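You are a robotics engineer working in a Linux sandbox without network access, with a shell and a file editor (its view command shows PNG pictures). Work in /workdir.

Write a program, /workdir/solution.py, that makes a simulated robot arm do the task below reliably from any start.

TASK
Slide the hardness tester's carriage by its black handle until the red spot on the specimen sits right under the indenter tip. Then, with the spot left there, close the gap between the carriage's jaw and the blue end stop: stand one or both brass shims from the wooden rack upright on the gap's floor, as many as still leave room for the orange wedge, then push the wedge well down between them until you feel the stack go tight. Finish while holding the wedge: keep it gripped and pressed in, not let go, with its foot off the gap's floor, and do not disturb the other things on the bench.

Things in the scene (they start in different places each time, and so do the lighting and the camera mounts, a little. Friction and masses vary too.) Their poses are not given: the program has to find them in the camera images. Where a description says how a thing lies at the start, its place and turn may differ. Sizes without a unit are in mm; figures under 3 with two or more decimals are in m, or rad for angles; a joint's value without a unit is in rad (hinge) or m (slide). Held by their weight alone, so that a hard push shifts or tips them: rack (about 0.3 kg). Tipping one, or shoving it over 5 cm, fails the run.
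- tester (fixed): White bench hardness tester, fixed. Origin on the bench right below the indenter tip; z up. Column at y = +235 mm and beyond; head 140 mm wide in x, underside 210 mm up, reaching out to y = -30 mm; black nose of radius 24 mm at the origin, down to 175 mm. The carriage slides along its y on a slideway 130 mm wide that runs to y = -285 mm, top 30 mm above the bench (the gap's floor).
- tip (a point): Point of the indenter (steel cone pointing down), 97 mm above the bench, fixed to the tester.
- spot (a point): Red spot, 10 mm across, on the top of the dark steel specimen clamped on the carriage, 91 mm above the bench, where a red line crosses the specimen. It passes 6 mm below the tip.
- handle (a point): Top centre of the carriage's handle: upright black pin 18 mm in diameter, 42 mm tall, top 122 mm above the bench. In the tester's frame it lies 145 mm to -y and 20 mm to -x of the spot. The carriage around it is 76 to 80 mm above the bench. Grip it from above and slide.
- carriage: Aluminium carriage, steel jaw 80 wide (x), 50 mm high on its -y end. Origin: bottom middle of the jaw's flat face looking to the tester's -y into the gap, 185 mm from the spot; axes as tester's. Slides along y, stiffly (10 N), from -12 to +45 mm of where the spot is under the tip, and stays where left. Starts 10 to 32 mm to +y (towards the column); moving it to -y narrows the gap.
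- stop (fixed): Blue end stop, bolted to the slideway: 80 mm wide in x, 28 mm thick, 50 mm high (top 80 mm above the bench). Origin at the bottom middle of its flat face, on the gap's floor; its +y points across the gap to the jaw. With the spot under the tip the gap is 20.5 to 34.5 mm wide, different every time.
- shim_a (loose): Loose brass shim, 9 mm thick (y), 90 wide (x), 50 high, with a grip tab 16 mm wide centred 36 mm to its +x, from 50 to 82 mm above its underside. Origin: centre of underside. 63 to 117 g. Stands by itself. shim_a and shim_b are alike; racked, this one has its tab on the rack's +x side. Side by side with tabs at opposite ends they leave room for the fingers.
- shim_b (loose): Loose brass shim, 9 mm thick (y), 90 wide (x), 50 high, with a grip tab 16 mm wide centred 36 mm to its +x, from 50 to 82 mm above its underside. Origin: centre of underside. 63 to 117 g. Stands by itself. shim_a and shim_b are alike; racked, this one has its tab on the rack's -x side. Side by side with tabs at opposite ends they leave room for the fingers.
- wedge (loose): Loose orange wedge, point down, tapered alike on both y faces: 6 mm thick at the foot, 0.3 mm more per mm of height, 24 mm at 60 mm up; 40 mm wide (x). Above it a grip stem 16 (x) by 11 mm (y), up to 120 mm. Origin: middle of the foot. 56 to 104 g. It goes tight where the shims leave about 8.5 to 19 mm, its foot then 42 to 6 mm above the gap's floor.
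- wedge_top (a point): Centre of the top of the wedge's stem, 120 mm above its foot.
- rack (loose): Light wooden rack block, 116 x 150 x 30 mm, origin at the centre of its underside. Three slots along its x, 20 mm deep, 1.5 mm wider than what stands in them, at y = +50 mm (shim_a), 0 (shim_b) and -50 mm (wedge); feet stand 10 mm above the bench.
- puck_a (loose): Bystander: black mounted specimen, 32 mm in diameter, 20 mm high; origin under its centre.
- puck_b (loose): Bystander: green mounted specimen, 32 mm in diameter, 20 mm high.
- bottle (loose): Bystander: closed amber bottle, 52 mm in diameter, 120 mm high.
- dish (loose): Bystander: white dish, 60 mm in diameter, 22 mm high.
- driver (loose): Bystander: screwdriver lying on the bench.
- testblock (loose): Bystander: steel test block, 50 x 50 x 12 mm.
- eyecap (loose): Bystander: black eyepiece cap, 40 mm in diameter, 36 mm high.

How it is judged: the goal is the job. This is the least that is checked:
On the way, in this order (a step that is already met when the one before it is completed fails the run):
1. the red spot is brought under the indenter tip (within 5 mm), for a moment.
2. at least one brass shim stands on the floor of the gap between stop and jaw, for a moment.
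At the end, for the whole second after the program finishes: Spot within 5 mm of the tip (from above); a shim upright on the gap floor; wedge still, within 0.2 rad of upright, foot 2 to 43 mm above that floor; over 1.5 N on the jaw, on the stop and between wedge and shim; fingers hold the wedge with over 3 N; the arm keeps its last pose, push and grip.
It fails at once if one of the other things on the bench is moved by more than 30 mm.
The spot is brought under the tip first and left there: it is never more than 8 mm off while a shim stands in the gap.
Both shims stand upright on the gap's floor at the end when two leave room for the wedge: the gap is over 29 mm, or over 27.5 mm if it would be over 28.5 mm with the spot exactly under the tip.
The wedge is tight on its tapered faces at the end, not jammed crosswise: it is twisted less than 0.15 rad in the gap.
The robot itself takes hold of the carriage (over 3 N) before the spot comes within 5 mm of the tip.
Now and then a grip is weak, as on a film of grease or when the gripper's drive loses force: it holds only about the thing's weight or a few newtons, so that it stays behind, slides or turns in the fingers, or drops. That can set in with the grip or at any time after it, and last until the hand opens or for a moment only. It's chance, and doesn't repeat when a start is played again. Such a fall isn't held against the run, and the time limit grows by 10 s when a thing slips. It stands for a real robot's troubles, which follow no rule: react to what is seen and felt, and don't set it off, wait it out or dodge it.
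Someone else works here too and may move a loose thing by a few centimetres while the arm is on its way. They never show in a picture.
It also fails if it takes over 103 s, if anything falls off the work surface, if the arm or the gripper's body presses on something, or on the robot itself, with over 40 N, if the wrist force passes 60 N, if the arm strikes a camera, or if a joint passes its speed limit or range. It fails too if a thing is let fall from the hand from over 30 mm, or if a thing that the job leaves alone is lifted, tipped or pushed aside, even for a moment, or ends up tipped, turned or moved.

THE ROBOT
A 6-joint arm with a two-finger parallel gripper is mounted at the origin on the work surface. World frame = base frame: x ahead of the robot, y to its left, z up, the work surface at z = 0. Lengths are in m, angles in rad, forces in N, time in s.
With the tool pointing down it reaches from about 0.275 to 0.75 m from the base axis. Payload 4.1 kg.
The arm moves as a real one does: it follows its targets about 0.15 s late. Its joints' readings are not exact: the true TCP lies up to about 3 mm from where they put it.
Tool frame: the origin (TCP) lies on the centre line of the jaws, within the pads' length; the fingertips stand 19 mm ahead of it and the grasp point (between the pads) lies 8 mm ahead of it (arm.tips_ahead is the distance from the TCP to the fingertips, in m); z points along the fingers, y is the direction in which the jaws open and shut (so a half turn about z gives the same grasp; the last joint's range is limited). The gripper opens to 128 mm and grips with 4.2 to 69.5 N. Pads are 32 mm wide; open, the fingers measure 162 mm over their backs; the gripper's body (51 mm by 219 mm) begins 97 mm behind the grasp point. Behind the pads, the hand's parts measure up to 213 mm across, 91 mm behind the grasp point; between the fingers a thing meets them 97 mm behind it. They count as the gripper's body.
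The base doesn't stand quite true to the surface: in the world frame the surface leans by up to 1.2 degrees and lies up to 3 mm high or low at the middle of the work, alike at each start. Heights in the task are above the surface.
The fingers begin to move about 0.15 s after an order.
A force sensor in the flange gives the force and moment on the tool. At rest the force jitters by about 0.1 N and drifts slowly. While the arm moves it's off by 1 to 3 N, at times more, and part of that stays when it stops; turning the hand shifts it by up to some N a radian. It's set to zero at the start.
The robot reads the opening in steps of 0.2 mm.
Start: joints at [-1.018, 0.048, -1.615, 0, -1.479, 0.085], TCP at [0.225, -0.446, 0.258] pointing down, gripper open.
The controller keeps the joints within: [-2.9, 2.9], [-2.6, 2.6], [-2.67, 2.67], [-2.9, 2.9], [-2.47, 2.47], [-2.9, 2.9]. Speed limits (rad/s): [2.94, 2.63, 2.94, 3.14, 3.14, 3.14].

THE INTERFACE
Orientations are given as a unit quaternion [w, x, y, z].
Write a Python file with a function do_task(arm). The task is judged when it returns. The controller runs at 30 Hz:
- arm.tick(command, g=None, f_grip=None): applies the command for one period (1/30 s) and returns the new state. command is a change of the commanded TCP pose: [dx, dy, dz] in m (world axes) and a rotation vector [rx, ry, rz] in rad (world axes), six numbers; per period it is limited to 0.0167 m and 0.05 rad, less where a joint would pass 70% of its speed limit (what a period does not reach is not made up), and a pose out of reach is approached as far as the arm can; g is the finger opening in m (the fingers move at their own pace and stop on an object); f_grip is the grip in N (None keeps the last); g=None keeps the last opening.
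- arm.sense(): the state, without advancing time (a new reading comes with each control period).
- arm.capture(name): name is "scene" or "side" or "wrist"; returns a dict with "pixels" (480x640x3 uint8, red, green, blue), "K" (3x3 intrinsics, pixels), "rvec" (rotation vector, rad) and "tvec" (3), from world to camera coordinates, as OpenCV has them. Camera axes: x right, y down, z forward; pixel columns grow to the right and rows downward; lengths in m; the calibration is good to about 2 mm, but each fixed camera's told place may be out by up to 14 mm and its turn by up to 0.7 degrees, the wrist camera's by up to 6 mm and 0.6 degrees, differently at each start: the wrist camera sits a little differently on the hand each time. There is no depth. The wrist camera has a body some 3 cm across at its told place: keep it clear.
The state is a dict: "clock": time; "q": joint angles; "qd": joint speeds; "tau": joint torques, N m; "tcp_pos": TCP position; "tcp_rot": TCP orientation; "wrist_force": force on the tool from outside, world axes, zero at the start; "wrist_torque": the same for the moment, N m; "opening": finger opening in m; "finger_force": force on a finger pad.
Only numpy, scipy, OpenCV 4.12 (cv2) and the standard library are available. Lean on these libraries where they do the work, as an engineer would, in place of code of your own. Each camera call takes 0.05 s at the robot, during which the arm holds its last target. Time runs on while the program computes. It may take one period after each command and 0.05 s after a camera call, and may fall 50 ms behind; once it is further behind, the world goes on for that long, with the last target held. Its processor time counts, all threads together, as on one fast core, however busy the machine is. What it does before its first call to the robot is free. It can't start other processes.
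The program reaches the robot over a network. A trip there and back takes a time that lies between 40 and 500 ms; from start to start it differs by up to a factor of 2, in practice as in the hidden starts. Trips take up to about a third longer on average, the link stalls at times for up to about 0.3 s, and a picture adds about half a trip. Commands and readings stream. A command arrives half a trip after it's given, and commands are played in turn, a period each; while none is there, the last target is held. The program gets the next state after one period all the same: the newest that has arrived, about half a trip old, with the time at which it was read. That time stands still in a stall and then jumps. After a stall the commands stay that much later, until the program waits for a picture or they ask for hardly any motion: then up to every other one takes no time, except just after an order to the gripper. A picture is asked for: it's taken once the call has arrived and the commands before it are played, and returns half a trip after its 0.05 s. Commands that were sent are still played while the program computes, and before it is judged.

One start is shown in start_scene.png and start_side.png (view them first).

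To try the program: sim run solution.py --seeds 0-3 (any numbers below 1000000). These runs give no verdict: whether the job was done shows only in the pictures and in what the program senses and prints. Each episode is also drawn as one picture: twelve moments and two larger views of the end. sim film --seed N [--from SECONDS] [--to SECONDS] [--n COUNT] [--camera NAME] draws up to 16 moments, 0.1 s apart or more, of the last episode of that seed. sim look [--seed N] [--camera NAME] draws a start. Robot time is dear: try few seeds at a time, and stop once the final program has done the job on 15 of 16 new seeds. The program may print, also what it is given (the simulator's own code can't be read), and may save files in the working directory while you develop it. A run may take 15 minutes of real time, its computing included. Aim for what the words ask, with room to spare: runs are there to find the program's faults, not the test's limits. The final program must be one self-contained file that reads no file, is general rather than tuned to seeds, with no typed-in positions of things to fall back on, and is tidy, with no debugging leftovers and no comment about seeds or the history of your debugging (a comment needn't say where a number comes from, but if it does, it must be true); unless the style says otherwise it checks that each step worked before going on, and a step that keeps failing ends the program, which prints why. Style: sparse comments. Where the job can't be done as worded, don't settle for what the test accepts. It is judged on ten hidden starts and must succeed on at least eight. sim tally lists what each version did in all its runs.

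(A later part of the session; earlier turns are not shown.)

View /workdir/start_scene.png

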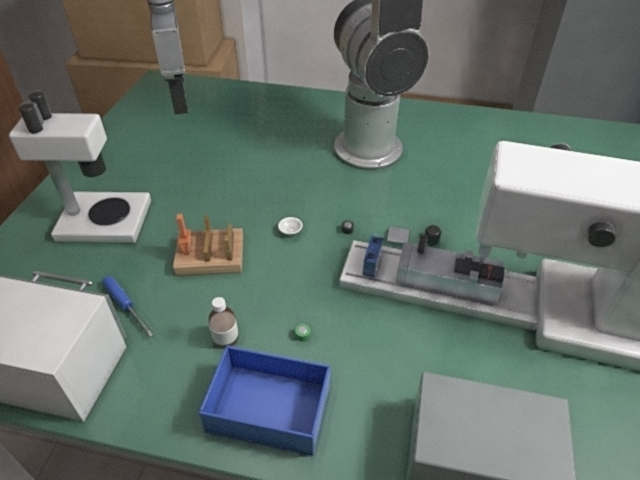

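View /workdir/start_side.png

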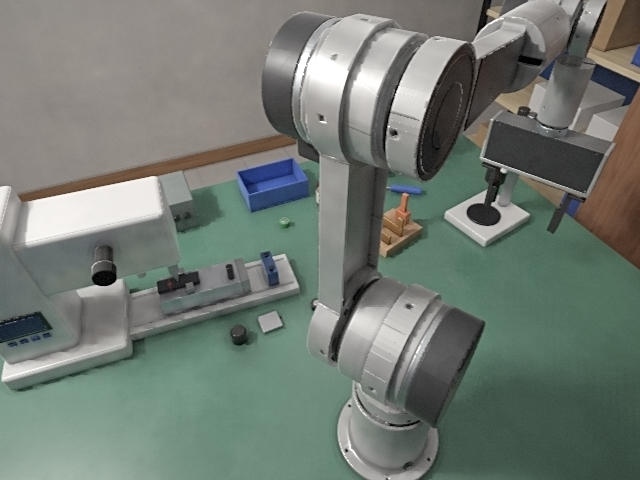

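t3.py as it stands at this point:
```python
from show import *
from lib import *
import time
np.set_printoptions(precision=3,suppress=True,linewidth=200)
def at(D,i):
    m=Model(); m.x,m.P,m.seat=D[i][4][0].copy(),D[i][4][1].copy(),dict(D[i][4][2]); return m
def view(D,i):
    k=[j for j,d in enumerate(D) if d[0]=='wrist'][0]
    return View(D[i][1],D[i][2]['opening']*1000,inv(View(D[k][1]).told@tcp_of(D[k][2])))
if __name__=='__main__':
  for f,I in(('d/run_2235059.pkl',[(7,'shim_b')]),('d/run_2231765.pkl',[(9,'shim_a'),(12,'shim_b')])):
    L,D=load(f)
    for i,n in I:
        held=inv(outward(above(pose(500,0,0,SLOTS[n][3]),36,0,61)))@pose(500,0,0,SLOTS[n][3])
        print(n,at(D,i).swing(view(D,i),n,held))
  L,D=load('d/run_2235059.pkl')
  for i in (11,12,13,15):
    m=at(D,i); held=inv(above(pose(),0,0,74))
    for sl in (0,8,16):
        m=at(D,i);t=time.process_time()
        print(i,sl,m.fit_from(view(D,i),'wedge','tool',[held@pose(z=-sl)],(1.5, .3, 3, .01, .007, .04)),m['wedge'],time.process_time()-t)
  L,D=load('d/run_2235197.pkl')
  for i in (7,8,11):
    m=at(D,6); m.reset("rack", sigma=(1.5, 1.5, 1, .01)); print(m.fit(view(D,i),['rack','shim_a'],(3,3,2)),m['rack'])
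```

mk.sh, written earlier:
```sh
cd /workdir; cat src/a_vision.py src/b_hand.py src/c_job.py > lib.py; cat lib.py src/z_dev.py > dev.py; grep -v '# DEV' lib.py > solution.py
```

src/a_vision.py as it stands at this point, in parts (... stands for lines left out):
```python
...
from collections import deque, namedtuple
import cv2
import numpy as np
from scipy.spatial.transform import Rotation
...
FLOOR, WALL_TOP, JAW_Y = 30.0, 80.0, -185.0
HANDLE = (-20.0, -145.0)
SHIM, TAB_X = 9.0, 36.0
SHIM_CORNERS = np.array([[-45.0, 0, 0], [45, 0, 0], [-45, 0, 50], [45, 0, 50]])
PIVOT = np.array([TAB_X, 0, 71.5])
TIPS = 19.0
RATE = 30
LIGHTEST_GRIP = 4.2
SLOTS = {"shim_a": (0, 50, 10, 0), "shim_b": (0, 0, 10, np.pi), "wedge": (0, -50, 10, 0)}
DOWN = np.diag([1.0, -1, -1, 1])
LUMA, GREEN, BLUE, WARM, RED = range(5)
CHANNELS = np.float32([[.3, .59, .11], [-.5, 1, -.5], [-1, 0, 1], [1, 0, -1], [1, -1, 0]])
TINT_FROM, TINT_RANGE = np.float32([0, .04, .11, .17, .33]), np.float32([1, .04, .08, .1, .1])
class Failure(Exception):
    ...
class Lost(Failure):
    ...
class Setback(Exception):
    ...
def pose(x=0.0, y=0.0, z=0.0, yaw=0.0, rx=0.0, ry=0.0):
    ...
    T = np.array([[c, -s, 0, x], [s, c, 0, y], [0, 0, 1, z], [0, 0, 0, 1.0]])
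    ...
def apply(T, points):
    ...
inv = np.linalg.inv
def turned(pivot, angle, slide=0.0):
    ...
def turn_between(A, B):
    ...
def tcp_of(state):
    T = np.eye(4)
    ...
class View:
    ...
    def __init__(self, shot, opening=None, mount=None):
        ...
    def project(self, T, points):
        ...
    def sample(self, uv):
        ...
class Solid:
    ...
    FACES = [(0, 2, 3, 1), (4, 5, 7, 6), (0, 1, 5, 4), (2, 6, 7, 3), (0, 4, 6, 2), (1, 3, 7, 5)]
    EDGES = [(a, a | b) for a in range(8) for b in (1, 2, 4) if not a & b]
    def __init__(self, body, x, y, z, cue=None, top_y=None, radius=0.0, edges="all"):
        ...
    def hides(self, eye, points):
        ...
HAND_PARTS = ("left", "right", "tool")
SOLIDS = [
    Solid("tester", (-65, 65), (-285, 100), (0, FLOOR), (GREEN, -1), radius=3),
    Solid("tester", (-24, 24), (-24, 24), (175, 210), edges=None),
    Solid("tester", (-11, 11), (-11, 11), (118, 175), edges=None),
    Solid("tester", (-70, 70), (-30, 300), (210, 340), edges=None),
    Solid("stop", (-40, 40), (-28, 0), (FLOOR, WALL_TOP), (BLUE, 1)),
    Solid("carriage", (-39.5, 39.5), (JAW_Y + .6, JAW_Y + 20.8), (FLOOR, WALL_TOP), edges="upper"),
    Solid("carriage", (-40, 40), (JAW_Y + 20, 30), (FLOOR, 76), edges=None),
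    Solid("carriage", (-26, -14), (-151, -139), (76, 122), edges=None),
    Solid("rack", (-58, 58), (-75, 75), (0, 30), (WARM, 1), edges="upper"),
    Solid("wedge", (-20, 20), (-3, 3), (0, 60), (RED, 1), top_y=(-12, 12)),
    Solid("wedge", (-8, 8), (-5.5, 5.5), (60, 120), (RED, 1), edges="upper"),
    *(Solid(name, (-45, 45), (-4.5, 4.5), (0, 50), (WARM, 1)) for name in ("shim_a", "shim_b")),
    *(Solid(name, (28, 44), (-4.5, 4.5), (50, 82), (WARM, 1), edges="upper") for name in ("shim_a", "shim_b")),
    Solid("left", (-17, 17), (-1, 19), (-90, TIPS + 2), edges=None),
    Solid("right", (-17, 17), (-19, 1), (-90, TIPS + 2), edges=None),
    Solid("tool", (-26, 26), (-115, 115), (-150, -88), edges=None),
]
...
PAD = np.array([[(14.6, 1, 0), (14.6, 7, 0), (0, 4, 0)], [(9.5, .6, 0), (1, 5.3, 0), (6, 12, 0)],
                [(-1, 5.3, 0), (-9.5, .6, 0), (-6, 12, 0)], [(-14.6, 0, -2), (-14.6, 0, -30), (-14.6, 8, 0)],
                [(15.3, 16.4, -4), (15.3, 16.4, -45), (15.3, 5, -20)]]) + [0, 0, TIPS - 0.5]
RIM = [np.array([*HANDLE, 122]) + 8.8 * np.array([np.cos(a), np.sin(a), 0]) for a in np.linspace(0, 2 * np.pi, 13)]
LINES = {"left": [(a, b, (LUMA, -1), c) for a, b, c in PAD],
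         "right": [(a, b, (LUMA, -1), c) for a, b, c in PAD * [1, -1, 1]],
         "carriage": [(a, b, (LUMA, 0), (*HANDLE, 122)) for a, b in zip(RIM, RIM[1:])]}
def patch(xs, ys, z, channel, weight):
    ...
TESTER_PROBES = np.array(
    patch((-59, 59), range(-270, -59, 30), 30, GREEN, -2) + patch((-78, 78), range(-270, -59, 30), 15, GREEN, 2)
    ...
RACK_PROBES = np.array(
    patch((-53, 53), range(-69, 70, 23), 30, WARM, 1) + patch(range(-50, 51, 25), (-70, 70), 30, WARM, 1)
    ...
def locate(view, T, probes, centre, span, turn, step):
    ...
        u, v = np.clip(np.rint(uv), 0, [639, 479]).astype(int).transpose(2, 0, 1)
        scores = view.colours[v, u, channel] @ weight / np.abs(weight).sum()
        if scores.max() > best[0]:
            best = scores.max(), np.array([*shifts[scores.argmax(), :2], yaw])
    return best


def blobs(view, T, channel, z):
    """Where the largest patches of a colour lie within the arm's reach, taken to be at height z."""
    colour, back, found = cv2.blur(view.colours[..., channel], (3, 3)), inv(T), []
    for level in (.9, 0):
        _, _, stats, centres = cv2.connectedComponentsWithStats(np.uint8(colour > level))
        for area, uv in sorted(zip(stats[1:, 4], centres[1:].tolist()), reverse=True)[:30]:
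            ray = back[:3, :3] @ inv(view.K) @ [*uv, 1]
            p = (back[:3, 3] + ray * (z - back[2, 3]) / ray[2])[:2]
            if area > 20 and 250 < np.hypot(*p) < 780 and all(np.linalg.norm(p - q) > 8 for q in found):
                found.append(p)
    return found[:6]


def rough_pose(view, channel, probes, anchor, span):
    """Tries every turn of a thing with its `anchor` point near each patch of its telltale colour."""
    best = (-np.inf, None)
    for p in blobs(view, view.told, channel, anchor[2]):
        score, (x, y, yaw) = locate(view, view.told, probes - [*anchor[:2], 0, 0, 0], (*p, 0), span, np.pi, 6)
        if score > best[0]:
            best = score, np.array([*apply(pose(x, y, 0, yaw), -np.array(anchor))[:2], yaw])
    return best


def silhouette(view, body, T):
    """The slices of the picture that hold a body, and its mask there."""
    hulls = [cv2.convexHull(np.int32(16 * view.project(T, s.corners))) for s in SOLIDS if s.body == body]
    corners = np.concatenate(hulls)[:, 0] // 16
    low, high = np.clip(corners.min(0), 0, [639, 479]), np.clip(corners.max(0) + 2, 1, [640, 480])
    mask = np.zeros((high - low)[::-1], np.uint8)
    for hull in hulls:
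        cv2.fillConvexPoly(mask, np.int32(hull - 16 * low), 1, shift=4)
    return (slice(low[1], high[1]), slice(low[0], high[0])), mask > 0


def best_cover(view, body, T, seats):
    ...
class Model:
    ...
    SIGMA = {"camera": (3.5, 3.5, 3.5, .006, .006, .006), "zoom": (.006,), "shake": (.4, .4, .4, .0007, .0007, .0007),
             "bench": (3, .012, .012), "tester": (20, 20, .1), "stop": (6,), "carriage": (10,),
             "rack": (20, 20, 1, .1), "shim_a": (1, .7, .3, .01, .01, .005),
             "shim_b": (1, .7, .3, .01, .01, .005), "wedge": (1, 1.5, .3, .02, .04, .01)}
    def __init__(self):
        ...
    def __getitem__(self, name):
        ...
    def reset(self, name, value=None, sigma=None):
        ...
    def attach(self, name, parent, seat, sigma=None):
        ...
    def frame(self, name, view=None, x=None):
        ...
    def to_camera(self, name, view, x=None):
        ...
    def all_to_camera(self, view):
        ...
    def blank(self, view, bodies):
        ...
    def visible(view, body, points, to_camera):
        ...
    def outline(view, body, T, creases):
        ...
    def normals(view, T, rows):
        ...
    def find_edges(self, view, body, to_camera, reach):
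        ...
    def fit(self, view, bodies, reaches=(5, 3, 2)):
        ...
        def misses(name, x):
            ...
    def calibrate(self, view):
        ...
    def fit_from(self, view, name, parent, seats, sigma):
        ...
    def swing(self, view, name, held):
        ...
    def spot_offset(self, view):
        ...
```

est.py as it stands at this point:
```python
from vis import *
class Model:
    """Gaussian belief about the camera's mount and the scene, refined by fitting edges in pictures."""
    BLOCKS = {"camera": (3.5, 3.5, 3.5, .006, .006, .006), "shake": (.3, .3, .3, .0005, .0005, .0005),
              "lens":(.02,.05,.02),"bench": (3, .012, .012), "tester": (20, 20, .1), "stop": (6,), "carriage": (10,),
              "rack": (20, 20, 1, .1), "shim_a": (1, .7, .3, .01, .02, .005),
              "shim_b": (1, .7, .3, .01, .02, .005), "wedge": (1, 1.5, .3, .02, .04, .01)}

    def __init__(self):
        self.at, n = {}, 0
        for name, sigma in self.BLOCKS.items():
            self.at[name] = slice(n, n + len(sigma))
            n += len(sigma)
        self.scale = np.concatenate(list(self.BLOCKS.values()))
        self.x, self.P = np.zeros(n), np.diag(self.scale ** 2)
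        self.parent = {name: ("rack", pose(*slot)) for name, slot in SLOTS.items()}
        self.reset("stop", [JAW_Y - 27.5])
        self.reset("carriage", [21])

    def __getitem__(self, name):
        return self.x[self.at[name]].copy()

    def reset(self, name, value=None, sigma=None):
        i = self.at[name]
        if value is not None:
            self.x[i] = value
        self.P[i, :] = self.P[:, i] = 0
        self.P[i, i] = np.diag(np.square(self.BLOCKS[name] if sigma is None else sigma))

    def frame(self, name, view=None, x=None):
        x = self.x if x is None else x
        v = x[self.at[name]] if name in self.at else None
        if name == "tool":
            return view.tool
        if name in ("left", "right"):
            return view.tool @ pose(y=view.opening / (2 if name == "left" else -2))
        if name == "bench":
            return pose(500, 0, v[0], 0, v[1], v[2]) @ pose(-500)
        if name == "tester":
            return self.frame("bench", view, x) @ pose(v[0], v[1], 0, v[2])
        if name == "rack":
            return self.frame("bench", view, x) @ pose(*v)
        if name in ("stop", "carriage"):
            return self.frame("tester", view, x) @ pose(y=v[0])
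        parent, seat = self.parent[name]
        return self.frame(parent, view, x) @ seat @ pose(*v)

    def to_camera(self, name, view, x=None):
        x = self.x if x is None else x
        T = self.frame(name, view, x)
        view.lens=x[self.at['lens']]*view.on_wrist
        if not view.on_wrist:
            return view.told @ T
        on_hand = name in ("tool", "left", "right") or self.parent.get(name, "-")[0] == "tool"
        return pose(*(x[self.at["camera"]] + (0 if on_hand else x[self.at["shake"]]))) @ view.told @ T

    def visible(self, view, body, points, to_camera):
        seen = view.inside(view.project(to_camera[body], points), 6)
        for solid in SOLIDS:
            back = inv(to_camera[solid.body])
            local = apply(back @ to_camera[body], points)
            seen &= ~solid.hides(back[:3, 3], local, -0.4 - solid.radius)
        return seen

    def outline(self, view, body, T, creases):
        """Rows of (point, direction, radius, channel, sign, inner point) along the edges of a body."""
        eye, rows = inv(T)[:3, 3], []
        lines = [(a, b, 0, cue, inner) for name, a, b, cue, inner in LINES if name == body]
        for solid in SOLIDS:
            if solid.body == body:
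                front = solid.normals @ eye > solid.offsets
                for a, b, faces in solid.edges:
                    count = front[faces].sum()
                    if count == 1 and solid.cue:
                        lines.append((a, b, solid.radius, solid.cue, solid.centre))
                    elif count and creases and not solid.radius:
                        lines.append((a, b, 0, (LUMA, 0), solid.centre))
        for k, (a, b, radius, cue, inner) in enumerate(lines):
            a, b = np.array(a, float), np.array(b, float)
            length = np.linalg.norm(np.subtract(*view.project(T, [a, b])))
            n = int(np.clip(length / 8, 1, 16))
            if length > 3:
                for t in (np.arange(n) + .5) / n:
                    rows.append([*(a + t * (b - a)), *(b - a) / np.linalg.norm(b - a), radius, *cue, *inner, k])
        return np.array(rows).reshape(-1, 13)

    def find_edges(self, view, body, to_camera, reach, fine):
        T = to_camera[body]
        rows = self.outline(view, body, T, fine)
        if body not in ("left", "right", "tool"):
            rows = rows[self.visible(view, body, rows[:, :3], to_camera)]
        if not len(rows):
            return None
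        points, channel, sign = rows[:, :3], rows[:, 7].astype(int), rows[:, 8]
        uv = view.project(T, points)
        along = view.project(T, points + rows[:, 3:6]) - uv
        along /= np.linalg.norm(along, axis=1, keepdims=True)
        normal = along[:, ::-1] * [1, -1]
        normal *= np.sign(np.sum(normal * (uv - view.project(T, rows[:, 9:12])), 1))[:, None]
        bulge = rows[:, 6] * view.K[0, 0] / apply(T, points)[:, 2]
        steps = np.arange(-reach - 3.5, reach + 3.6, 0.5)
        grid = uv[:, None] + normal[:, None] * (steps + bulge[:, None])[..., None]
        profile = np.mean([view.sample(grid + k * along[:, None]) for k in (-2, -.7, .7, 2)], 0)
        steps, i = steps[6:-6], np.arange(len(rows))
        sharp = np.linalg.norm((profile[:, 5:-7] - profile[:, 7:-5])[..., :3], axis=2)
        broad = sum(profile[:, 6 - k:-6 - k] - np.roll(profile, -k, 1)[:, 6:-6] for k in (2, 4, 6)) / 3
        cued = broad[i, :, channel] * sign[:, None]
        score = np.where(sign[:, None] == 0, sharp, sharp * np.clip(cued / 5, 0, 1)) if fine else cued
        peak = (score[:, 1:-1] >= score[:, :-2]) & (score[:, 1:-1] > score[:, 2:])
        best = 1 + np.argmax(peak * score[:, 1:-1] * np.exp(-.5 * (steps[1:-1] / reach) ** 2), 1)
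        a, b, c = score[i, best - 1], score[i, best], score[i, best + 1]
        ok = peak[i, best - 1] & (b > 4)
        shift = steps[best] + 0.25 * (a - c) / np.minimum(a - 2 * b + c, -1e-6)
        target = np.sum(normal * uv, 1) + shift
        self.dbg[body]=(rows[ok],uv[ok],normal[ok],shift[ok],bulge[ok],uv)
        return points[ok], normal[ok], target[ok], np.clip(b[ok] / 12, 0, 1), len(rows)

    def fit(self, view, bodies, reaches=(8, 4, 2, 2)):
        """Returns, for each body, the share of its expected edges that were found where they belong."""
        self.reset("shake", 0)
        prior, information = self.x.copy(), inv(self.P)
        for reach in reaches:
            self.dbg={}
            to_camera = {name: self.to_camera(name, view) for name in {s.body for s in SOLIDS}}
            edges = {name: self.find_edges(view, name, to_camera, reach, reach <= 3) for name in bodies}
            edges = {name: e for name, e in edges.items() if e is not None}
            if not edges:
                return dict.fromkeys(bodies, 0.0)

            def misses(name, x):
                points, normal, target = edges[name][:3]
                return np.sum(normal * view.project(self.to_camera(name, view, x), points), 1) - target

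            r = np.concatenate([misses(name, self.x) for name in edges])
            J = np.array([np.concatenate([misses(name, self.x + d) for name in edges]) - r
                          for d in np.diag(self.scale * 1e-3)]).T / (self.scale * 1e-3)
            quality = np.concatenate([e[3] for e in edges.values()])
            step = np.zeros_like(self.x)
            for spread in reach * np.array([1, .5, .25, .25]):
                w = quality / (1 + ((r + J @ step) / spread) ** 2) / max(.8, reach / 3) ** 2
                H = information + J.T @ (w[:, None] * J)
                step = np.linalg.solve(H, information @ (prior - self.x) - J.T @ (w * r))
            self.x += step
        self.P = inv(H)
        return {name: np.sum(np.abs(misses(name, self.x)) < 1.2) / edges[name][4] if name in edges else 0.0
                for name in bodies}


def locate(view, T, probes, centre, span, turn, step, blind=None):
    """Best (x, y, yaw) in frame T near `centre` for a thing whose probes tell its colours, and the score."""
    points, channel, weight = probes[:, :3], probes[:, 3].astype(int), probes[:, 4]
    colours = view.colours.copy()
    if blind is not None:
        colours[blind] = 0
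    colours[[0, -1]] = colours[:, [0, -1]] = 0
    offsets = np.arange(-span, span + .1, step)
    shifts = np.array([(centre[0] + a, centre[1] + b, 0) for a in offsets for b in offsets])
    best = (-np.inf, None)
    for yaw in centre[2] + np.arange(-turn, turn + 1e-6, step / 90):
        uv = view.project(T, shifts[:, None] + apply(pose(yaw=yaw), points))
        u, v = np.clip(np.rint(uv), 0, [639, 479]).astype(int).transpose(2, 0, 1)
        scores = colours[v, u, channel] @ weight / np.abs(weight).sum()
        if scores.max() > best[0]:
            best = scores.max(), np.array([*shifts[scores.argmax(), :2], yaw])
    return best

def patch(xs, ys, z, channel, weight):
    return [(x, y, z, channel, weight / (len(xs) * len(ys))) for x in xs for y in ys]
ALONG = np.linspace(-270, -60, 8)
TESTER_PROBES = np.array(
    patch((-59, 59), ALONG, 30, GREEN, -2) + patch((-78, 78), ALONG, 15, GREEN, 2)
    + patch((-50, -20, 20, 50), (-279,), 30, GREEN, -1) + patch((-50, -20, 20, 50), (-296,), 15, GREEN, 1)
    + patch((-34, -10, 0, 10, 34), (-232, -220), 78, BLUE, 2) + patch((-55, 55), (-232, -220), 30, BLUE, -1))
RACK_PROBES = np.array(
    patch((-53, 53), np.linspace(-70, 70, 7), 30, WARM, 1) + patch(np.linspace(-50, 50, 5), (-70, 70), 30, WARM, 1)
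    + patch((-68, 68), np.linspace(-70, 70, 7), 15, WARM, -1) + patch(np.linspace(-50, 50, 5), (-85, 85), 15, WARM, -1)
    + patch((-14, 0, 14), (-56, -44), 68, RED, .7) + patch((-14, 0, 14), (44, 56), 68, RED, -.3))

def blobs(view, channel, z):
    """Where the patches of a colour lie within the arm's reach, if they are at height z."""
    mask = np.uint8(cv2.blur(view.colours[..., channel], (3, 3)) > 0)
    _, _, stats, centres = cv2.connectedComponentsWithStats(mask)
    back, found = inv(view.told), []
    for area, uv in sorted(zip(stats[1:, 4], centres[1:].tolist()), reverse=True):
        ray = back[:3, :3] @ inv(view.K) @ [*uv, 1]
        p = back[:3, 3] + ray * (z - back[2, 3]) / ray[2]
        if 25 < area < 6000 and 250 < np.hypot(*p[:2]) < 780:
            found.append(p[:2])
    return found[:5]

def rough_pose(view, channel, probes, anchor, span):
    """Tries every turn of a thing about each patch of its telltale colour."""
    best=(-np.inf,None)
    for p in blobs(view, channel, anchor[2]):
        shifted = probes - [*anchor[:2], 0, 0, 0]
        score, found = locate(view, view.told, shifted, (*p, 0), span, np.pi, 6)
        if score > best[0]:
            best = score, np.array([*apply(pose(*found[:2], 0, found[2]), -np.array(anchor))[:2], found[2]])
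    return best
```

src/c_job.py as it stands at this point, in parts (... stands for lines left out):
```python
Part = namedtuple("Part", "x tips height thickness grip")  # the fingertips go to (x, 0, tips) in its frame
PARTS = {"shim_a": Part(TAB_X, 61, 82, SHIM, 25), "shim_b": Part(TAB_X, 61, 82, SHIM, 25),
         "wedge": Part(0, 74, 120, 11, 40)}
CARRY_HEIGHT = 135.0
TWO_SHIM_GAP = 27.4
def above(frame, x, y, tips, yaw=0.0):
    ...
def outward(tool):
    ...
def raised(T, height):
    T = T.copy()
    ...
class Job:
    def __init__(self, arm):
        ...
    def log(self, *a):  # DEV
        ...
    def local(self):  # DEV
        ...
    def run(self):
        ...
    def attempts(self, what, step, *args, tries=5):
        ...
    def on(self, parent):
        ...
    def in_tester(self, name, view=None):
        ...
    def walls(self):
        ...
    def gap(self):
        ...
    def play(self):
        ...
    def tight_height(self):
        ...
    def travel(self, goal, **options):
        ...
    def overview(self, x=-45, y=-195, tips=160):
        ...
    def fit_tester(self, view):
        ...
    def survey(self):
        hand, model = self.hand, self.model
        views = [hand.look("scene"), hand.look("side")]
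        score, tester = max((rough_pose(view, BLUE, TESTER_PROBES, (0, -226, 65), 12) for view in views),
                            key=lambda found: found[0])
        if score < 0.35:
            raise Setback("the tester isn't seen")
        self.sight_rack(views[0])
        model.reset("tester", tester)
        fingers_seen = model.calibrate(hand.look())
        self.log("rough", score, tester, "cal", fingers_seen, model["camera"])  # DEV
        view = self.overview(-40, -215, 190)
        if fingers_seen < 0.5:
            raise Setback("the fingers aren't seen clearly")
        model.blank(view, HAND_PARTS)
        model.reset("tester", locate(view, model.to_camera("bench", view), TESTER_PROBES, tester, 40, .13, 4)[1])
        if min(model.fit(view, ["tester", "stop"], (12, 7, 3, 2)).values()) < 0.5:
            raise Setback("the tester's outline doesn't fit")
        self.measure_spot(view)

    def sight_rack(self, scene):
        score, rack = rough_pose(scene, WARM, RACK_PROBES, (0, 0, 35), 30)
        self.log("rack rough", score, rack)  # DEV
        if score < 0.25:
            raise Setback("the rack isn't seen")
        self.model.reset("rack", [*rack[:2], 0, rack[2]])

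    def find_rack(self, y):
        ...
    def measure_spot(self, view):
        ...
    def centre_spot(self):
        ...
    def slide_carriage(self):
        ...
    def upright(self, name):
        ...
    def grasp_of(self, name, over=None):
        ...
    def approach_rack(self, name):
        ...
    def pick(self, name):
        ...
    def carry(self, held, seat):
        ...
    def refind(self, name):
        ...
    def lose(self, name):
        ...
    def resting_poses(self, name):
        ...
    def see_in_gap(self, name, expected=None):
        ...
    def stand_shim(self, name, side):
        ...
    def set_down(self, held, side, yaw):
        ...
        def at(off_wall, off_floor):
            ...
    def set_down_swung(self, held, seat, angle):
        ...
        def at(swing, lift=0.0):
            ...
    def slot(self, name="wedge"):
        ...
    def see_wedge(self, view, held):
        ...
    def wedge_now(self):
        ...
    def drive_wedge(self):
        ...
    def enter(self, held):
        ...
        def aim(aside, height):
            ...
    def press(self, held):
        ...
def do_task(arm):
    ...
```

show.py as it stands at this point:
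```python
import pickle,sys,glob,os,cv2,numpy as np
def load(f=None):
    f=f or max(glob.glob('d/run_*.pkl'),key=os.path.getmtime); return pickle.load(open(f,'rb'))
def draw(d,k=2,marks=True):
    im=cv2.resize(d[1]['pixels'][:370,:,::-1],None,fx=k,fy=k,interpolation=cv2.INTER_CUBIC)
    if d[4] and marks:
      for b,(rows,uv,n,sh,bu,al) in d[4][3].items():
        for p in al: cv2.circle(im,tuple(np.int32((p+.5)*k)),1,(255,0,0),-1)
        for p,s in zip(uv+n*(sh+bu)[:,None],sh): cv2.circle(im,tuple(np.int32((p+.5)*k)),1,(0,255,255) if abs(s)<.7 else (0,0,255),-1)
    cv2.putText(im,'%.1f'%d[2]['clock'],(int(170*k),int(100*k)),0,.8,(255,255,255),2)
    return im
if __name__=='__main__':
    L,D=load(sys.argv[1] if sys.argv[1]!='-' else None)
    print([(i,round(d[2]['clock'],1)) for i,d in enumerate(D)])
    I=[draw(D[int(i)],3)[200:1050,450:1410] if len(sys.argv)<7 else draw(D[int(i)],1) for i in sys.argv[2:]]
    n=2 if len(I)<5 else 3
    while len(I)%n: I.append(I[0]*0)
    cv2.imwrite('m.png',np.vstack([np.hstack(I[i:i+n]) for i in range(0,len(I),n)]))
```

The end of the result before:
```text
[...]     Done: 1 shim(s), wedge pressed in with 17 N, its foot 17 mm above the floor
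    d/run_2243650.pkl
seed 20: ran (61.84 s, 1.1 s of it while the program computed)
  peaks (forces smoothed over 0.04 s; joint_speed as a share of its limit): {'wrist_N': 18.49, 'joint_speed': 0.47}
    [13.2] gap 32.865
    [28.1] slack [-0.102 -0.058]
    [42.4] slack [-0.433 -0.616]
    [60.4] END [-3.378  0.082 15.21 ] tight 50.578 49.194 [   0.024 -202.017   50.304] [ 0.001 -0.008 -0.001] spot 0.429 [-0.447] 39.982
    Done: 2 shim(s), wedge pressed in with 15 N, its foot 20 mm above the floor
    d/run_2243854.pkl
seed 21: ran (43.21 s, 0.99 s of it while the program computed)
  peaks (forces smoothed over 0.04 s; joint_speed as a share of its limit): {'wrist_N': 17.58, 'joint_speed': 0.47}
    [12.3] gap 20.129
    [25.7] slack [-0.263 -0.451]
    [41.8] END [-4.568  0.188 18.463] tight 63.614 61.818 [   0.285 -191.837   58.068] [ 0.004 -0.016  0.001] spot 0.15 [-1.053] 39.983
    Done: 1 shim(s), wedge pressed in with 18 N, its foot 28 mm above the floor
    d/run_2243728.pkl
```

```bash
cd /workdir; grep -A8 "^seed 11: st" o.txt | cut -c1-200; grep -A24 "^seed 18: ran" o.txt | sed 's/np.float64//g'| cut -c1-200; grep -h "rough" o.txt | cut -c1-90; cat > t6.py <<'E'
from t3 import *
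L,D=load('d/run_2242189.pkl'); R=[]
for k in (0,1):
    v=View(D[k][1]); print(blobs(v,v.told,BLUE,65), rough_pose(v, BLUE, TESTER_PROBES, (0, -226, 65), 12))
    R.append(np.hstack([D[k][1]['pixels'][...,::-1],np.uint8(127+127*v.colours[...,[2,1,3]])]))
L,D=load('d/run_2243382.pkl')
R.append(cv2.resize(draw(D[8],3)[300:1020,500:1460],(640,480))); R[-1]=np.hstack([R[-1],R[-1]*0])
cv2.imwrite('m.png',np.vstack(R))
E
python3 t6.py
```

View /workdir/m.png

```text
seed 11: stopped at 2.88 s: the arm or the gripper's body pressed on something with over 40 N (gripper body/arm wrist3 on tester_c3) (2.88 s, 0.24 s of it while the program computed)
  peaks (forces smoothed over 0.04 s; joint_speed as a share of its limit): {'wrist_N': 48.73, 'joint_speed': 0.43}
  printed:
    [0.3] rack rough 0.618 [ 453.353 -389.981    0.325]
    [0.7] rough 0.483 [763.34  565.561  -1.275] cal 1.0 [ 2.04   3.146  1.682  0.004 -0.004  0.002]
    d/run_2242189.pkl
seed 12: ran (61.43 s, 1.23 s of it while the program computed)
  peaks (forces smoothed over 0.04 s; joint_speed as a share of its limit): {'wrist_N': 18.07, 'joint_speed': 0.47}
  printed:
seed 18: ran (46.97 s, 1.0 s of it while the program computed)
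  peaks (forces smoothed over 0.04 s; joint_speed as a share of its limit): {'wrist_N': 15.16, 'joint_speed': 0.54}
  printed:
    [0.3] rack rough 0.679 [ 556.275 -249.452    0.525]
    [0.7] rough 0.715 [505.778 282.05   -0.075] cal 0.885 [ 0.786  3.59  -3.934  0.005 -0.003  0.001]
    [3.5] spot 41.745 20.07 [20.094] [-211.58] {'carriage': 0.93} [512.5   261.566  -0.097] [-0.395  0.    -0.001]
    [9.1] slid -0.235 17.019 50.002 [ 0.817 10.231  2.245]
    [12.3] spot 73.022 -0.182 [-0.505] [-211.584] {'carriage': 0.88} [511.214 260.717  -0.096] [-1.012 -0.004  0.006]
    [12.3] gap 26.079
    [14.3] rack {'rack': 0.98} [ 534.013 -269.529    0.717    0.548] [-22.262 -20.076   0.717   0.023]
    [15.5] near {'rack': 0.98, 'shim_b': 0.86} [ 534.116 -269.642    1.022    0.546] [ 0.408 -0.182 -0.041 -0.002  0.001  0.   ]
    [17.0] grip 8.784 25.0 [ 0.323 -0.472  0.621] [ 0.103  0.056 -0.554]
    [19.9] swing 0.39 {'tester': 0.9, 'stop': 0.95, 'carriage': 1.0} 25.0
    [23.7] heel 1.928 [-1.217  0.211  2.152]
    [27.2] in gap shim_b {'tester': 0.89, 'stop': 0.97, 'carriage': 0.88, 'shim_b': 0.8} [ 0.912  1.135 -0.017  0.001 -0.003  0.   ] ((-211.6457272179946), (-185.3640356393434))
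    [27.2] slack [2.639 2.61 ]
    [29.3] rack {'rack': 1.0} [ 533.99  -269.654    0.815    0.549] [-0.142 -0.003 -0.349  0.003]
    [30.7] near {'rack': 0.95, 'wedge': 0.82} [ 533.955 -269.903    0.829    0.549] [-0.119  0.12  -0.034  0.001  0.001 -0.005]
    [32.7] grip 10.797 39.978 [ 0.42  -0.521  0.695] [ 0.044 -0.553  1.156]
    [35.8] wedge in hand 21 {'best': 0.97, 'n': 3.0} [ 0.331 -0.074 -1.38 ] 39.976
    [36.9] wedge in hand 21 {'best': 0.92, 'n': 3.0} [ 0.414 -0.123 -1.834] 39.975
    [37.5] slot ((-199.90505725826623), (-185.27732896858288)) [  -1.409 -192.516   83.539]
    [45.3] wedge in hand 21 {'best': 0.97, 'n': 3.0} [ 0.867 -0.059 -1.094] 39.975
    [45.6] END [-3.682  0.281 16.105] tight 42.208 38.237 [   0.827 -193.96    38.723] [ 0.001 -0.019 -0.002] spot 0.678 [-0.203] 39.975
    Done: 1 shim(s), wedge pressed in with 16 N, its foot 9 mm above the floor
    [0.3] rack rough 0.615 [ 584.619 -228.41    -0.208]
    [0.7] rough 0.719 [541.944 247.001  -0.075] cal 1.0 [-3.561  1.606  2.95  -0.003 -0.00
    [0.3] rack rough 0.618 [ 453.353 -389.981    0.325]
    [0.7] rough 0.483 [763.34  565.561  -1.275] cal 1.0 [ 2.04   3.146  1.682  0.004 -0.00
    [0.4] rack rough 0.651 [ 653.3   -285.121   -0.208]
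    [0.8] rough 0.728 [578.399 297.462  -0.075] cal 1.0 [-0.21  -1.846 -5.115  0.001 -0.00
    [0.3] rack rough 0.598 [ 536.439 -147.617   -0.342]
    [0.7] rough 0.691 [501.053 340.584  -0.075] cal 1.0 [ 3.48   0.06  -3.572  0.004 -0.00
    [0.3] rack rough 0.682 [ 634.458 -233.395    0.325]
    [0.8] rough 0.625 [492.479 216.951   0.125] cal 1.0 [ 1.543  1.789 -1.096 -0.001 -0.00
    [0.5] rack rough 0.731 [ 533.074 -197.34     0.125]
    [0.9] rough 0.739 [582.128 335.252  -0.142] cal 1.0 [-5.156 -0.843 -4.747 -0.    -0.00
    [0.4] rack rough 0.681 [ 477.519 -322.796   -0.608]
    [0.8] rough 0.723 [548.737 279.614  -0.008] cal 1.0 [-0.93   2.781 -3.176  0.004 -0.00
    [0.4] rack rough 0.728 [ 431.469 -364.719   -0.675]
    [0.8] rough 0.706 [470.867 173.178  -0.075] cal 1.0 [-0.511 -3.114 -5.827  0.007 -0.00
    [0.3] rack rough 0.679 [ 556.275 -249.452    0.525]
    [0.7] rough 0.715 [505.778 282.05   -0.075] cal 0.885 [ 0.786  3.59  -3.934  0.005 -0.
    [0.5] rack rough 0.725 [ 450.034 -323.704   -0.675]
    [0.9] rough 0.716 [539.995 379.037  -0.075] cal 1.0 [-3.061  0.362 -0.346  0.006 -0.00
    [0.4] rack rough 0.601 [ 554.334 -342.485   -0.408]
    [0.9] rough 0.745 [640.493 284.341  -0.008] cal 1.0 [ 0.406 -0.581 -2.969 -0.002 -0.00
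    [0.3] rack rough 0.792 [ 442.263 -314.554    0.458]
    [0.8] rough 0.695 [567.979 290.288  -0.075] cal 1.0 [ 0.689 -2.263 -3.185  0.001 -0.00
[array([514.474, -77.768]), array([-101.63,  378.83]), array([483.679, -76.053]), array([710.011, 240.617]), array([583.193,  -1.837]), array([ 355.333, -692.643])] (np.float64(0.3582237328920099), array([494.596, 155.313,  -0.075]))
[array([562.101, 503.407]), array([498.859, -65.759]), array([553.16 , 499.665])] (np.float64(0.48297307681706214), array([763.34 , 565.561,  -1.275]))
```

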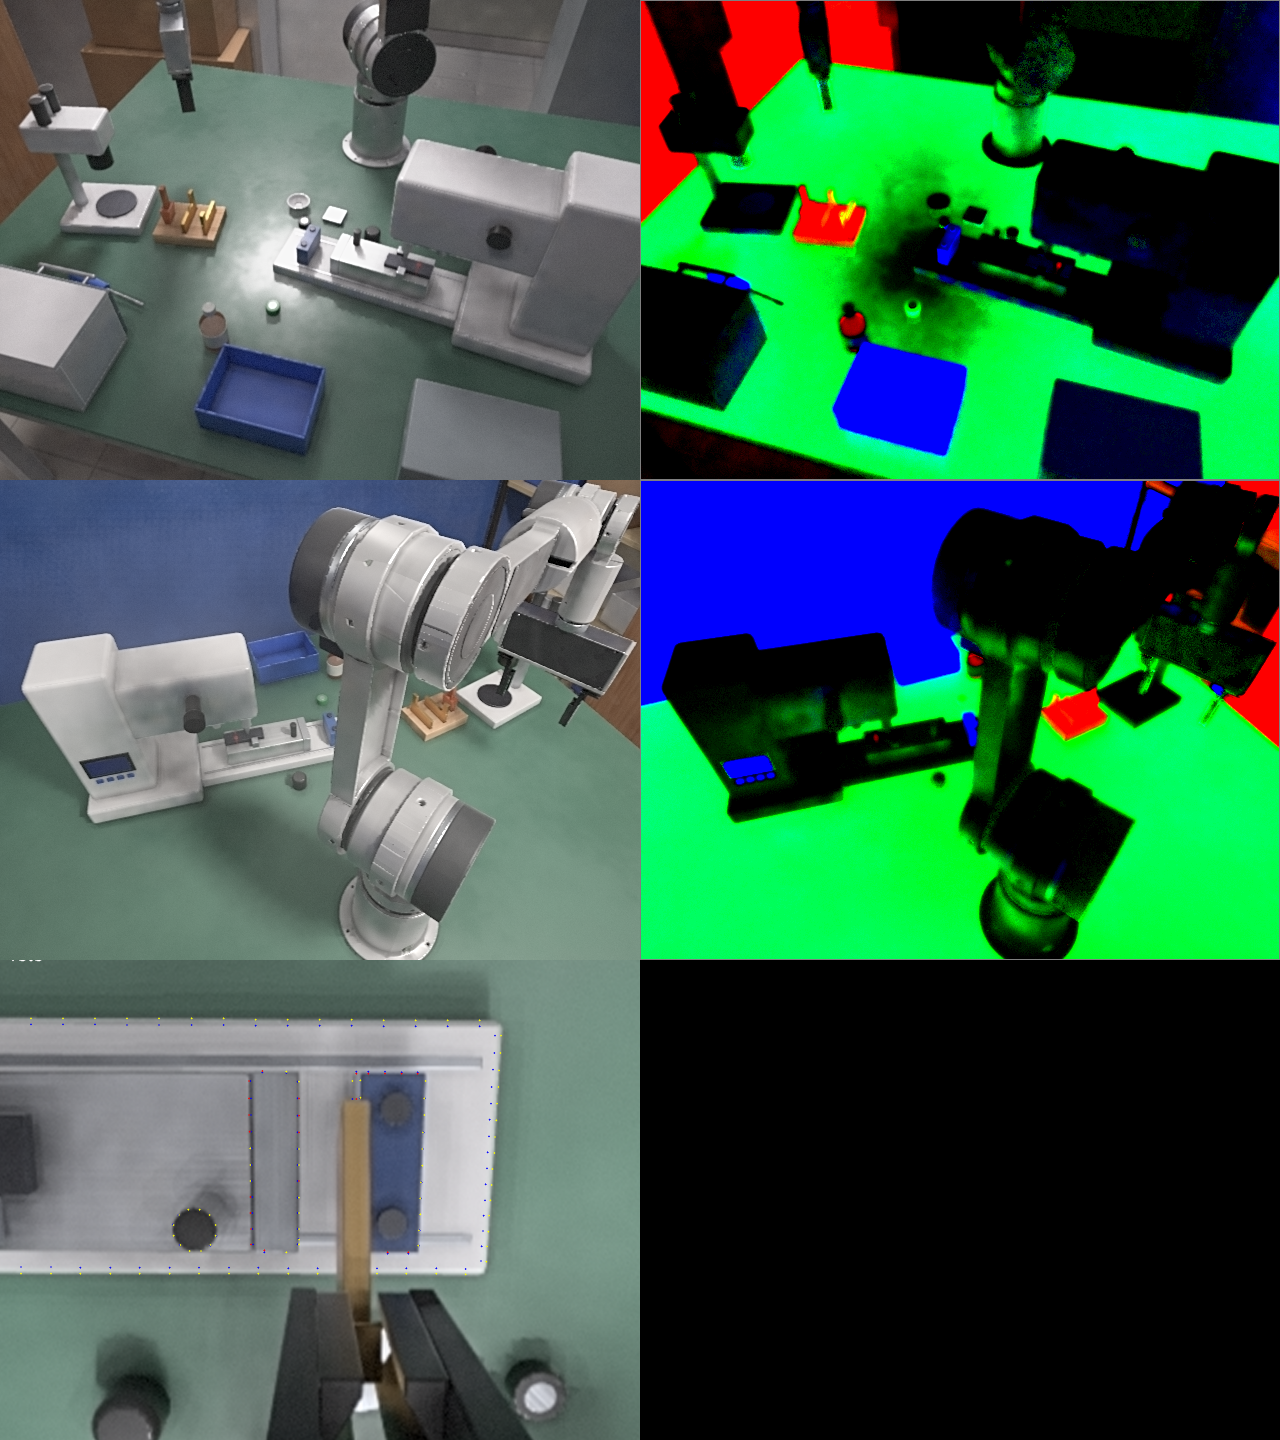

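```bash
cd /workdir; python3 - <<'E'
s=open('src/a_vision.py').read()
i=s.index("def rough_pose");j=s.index("def silhouette")
s=s[:i]+'''def rough_pose(views, channel, probes, anchor, span):
    """Tries every turn of a thing with its `anchor` near each patch of its colour; all the views have a say."""
    best, probes = (-np.inf, None), probes - [*anchor[:2], 0, 0, 0]
    for view in views:
        for p in blobs(view, channel, anchor[2]):
            found = [locate(view, view.told, probes, (*p, 0), span, np.pi, 6)]
            found += [locate(other, other.told, probes, found[0][1], 30, .07, 6) for other in views if other is not view]
            x, y, yaw = max(found, key=lambda match: match[0])[1]
            score, origin = np.mean([match[0] for match in found]), apply(pose(x, y, 0, yaw), -np.array(anchor))[:2]
            self_dbg.append((round(score, 2), origin))  # DEV
            if score > best[0] and np.linalg.norm(origin) < 850:
                best = score, np.array([*origin, yaw])
    return best


self_dbg = []  # DEV
'''+s[j:]
s=s.replace("def blobs(view, T, channel, z)","def blobs(view, channel, z)").replace("(3, 3)), inv(T), []","(3, 3)), inv(view.told), []").replace("return found[:6]","return found[:8]")
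open('src/a_vision.py','w').write(s)
s=open('src/c_job.py').read()
s=s.replace('''max((rough_pose(view, BLUE, TESTER_PROBES, (0, -226, 65), 12) for view in views),
                            key=lambda found: found[0])
        if score < 0.35:''','''rough_pose(views, BLUE, TESTER_PROBES, (0, -226, 65), 12)
        if score < 0.25:''').replace("rough_pose(scene,","rough_pose([scene],").replace("27.4","27.2")
open('src/c_job.py','w').write(s)
E
sh mk.sh; cat > t7.py <<'E'
from t3 import *
import lib
seen=set()
for f in sorted(glob.glob('d/run_*.pkl')):
    L,D=load(f); V=[View(d[1]) for d in D if d[0]!='wrist'][:2]
    key=tuple(V[0].told[:3,3].round())
    if key in seen: continue
    seen.add(key); lib.self_dbg.clear(); t=time.process_time()
    s,p=rough_pose(V, BLUE, TESTER_PROBES, (0, -226, 65), 12); t=time.process_time()-t
    rival=max([a for a,o in lib.self_dbg if np.linalg.norm(o-p[:2])>60],default=-9)
    lib.self_dbg.clear(); s2,p2=rough_pose(V[:1], WARM, RACK_PROBES, (0, 0, 35), 30); r2=max([a for a,o in lib.self_dbg if np.linalg.norm(o-p2[:2])>60],default=-9)
    print(f,round(s,2),rival,p,p-at(D,len(D)-1)['tester'] if D[-1][4] else '',round(t,2),'| rack',round(s2,2),r2)
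L,D=load('d/run_2242189.pkl')
cv2.imwrite('m.png',np.hstack([cv2.resize(D[0][1]['pixels'][60:260,:240,::-1],None,fx=4,fy=4,interpolation=cv2.INTER_CUBIC),cv2.resize(D[2][1]['pixels'][:400,:480,::-1],None,fx=2,fy=2)]))
v=View(D[0][1]); B=inv(v.told)
for n,uv in (('base near',(138,235)),('base far',(156,186)),('lens centre',(117,203))):
    r=B[:3,:3]@inv(v.K)@[*uv,1]; print(n,B[:3,3]+r*((0 if n=='base near' else 25)-B[2,3])/r[2])
for uv in ((105,134),(110,110),(97,158),(102,170)):
    r=B[:3,:3]@inv(v.K)@[*uv,1]; print(uv,[B[:3,3]+r*(z-B[2,3])/r[2] for z in (100,150,200,250)])
E
python3 t7.py
```

View /workdir/m.png

```text
d/run_2231765.pkl 0.69 0.27 [420.859 337.412   0.058]  0.18 | rack 0.76 0.13
d/run_2235059.pkl 0.64 0.51 [436.85  251.504  -0.142] [-12.737   5.06   -0.028] 0.1 | rack 0.6 -9
d/run_2235197.pkl 0.7 0.32 [420.289 303.377   0.055] [ 1.091  0.553 -0.058] 0.17 | rack 0.62 0.15
d/run_2236706.pkl 0.71 0.13 [609.496 287.845  -0.145] [17.248 14.775 -0.054] 0.09 | rack 0.64 0.0
d/run_2237961.pkl 0.55 0.32 [509.519 322.995  -0.075] [-16.624   7.428   0.022] 0.09 | rack 0.54 0.03
d/run_2237982.pkl 0.59 0.21 [506.292 286.95   -0.075] [-10.691  11.611  -0.013] 0.14 | rack 0.61 -0.0
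d/run_2238346.pkl 0.69 0.51 [514.521 329.889   0.055] [-1.247  8.572 -0.015] 0.09 | rack 0.64 0.01
d/run_2238428.pkl 0.71 0.31 [502.536 286.892  -0.075] [ 7.938 -5.761 -0.026] 0.09 | rack 0.67 -0.05
d/run_2238456.pkl 0.62 0.21 [478.27  234.658   0.122] [-13.888 -12.06    0.048] 0.18 | rack 0.43 0.09
d/run_2238474.pkl 0.55 0.33 [582.775 272.747  -0.008] [11.704  4.1    0.017] 0.1 | rack 0.62 -0.02
d/run_2242189.pkl 0.42 0.32 [500.725 172.234  -0.008] [-262.615 -393.327    1.267] 0.1 | rack 0.62 -0.03
d/run_2242598.pkl 0.68 0.31 [501.053 340.584  -0.075] [10.666  9.208 -0.023] 0.12 | rack 0.6 -9
d/run_2242671.pkl 0.53 0.27 [492.479 216.951   0.125] [-3.805 14.326  0.034] 0.1 | rack 0.68 0.04
d/run_2242737.pkl 0.7 0.32 [541.944 247.001  -0.075] [ 6.811 18.524  0.004] 0.13 | rack 0.61 0.12
d/run_2242786.pkl 0.71 0.26 [579.672 299.433  -0.078] [18.507  4.411 -0.007] 0.11 | rack 0.65 0.0
d/run_2243217.pkl 0.7 0.5 [582.594 336.68   -0.145] [16.958  5.836 -0.04 ] 0.14 | rack 0.73 0.03
d/run_2243354.pkl 0.7 0.25 [548.737 279.614  -0.008] [16.654 15.669  0.023] 0.13 | rack 0.68 -0.02
d/run_2243369.pkl 0.49 0.38 [470.867 173.178  -0.075] [24.724  1.978 -0.047] 0.15 | rack 0.73 -0.03
d/run_2243382.pkl 0.5 0.37 [505.778 282.05   -0.075] [-5.183 21.542  0.02 ] 0.13 | rack 0.68 -0.01
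d/run_2243650.pkl 0.7 0.19 [539.995 379.037  -0.075] [-15.001   6.448   0.027] 0.07 | rack 0.72 -0.01
d/run_2243728.pkl 0.64 0.5 [569.189 286.956  -0.078] [-5.458  0.494  0.016] 0.13 | rack 0.79 -0.01
d/run_2243854.pkl 0.69 0.24 [640.493 284.341  -0.008] [12.112 -4.046 -0.018] 0.13 | rack 0.6 -0.01
base near [ 497.684 -510.96     0.   ]
base far [ 341.277 -537.176   25.   ]
lens centre [ 428.525 -601.824   25.   ]
(105, 134) [array([ 255.616, -716.351,  100.   ]), array([ 316.733, -663.283,  150.   ]), array([ 377.85 , -610.215,  200.   ]), array([ 438.967, -557.147,  250.   ])]
(110, 110) [array([ 145.374, -766.665,  100.   ]), array([ 213.061, -710.598,  150.   ]), array([ 280.749, -654.532,  200.   ]), array([ 348.437, -598.465,  250.   ])]
(97, 158) [array([ 356.474, -678.726,  100.   ]), array([ 411.579, -627.901,  150.   ]), array([ 466.685, -577.076,  200.   ]), array([ 521.79 , -526.251,  250.   ])]
(102, 170) [array([ 397.2 , -639.44,  100.  ]), array([ 449.878, -590.956,  150.   ]), array([ 502.556, -542.472,  200.   ]), array([ 555.234, -493.989,  250.   ])]
```

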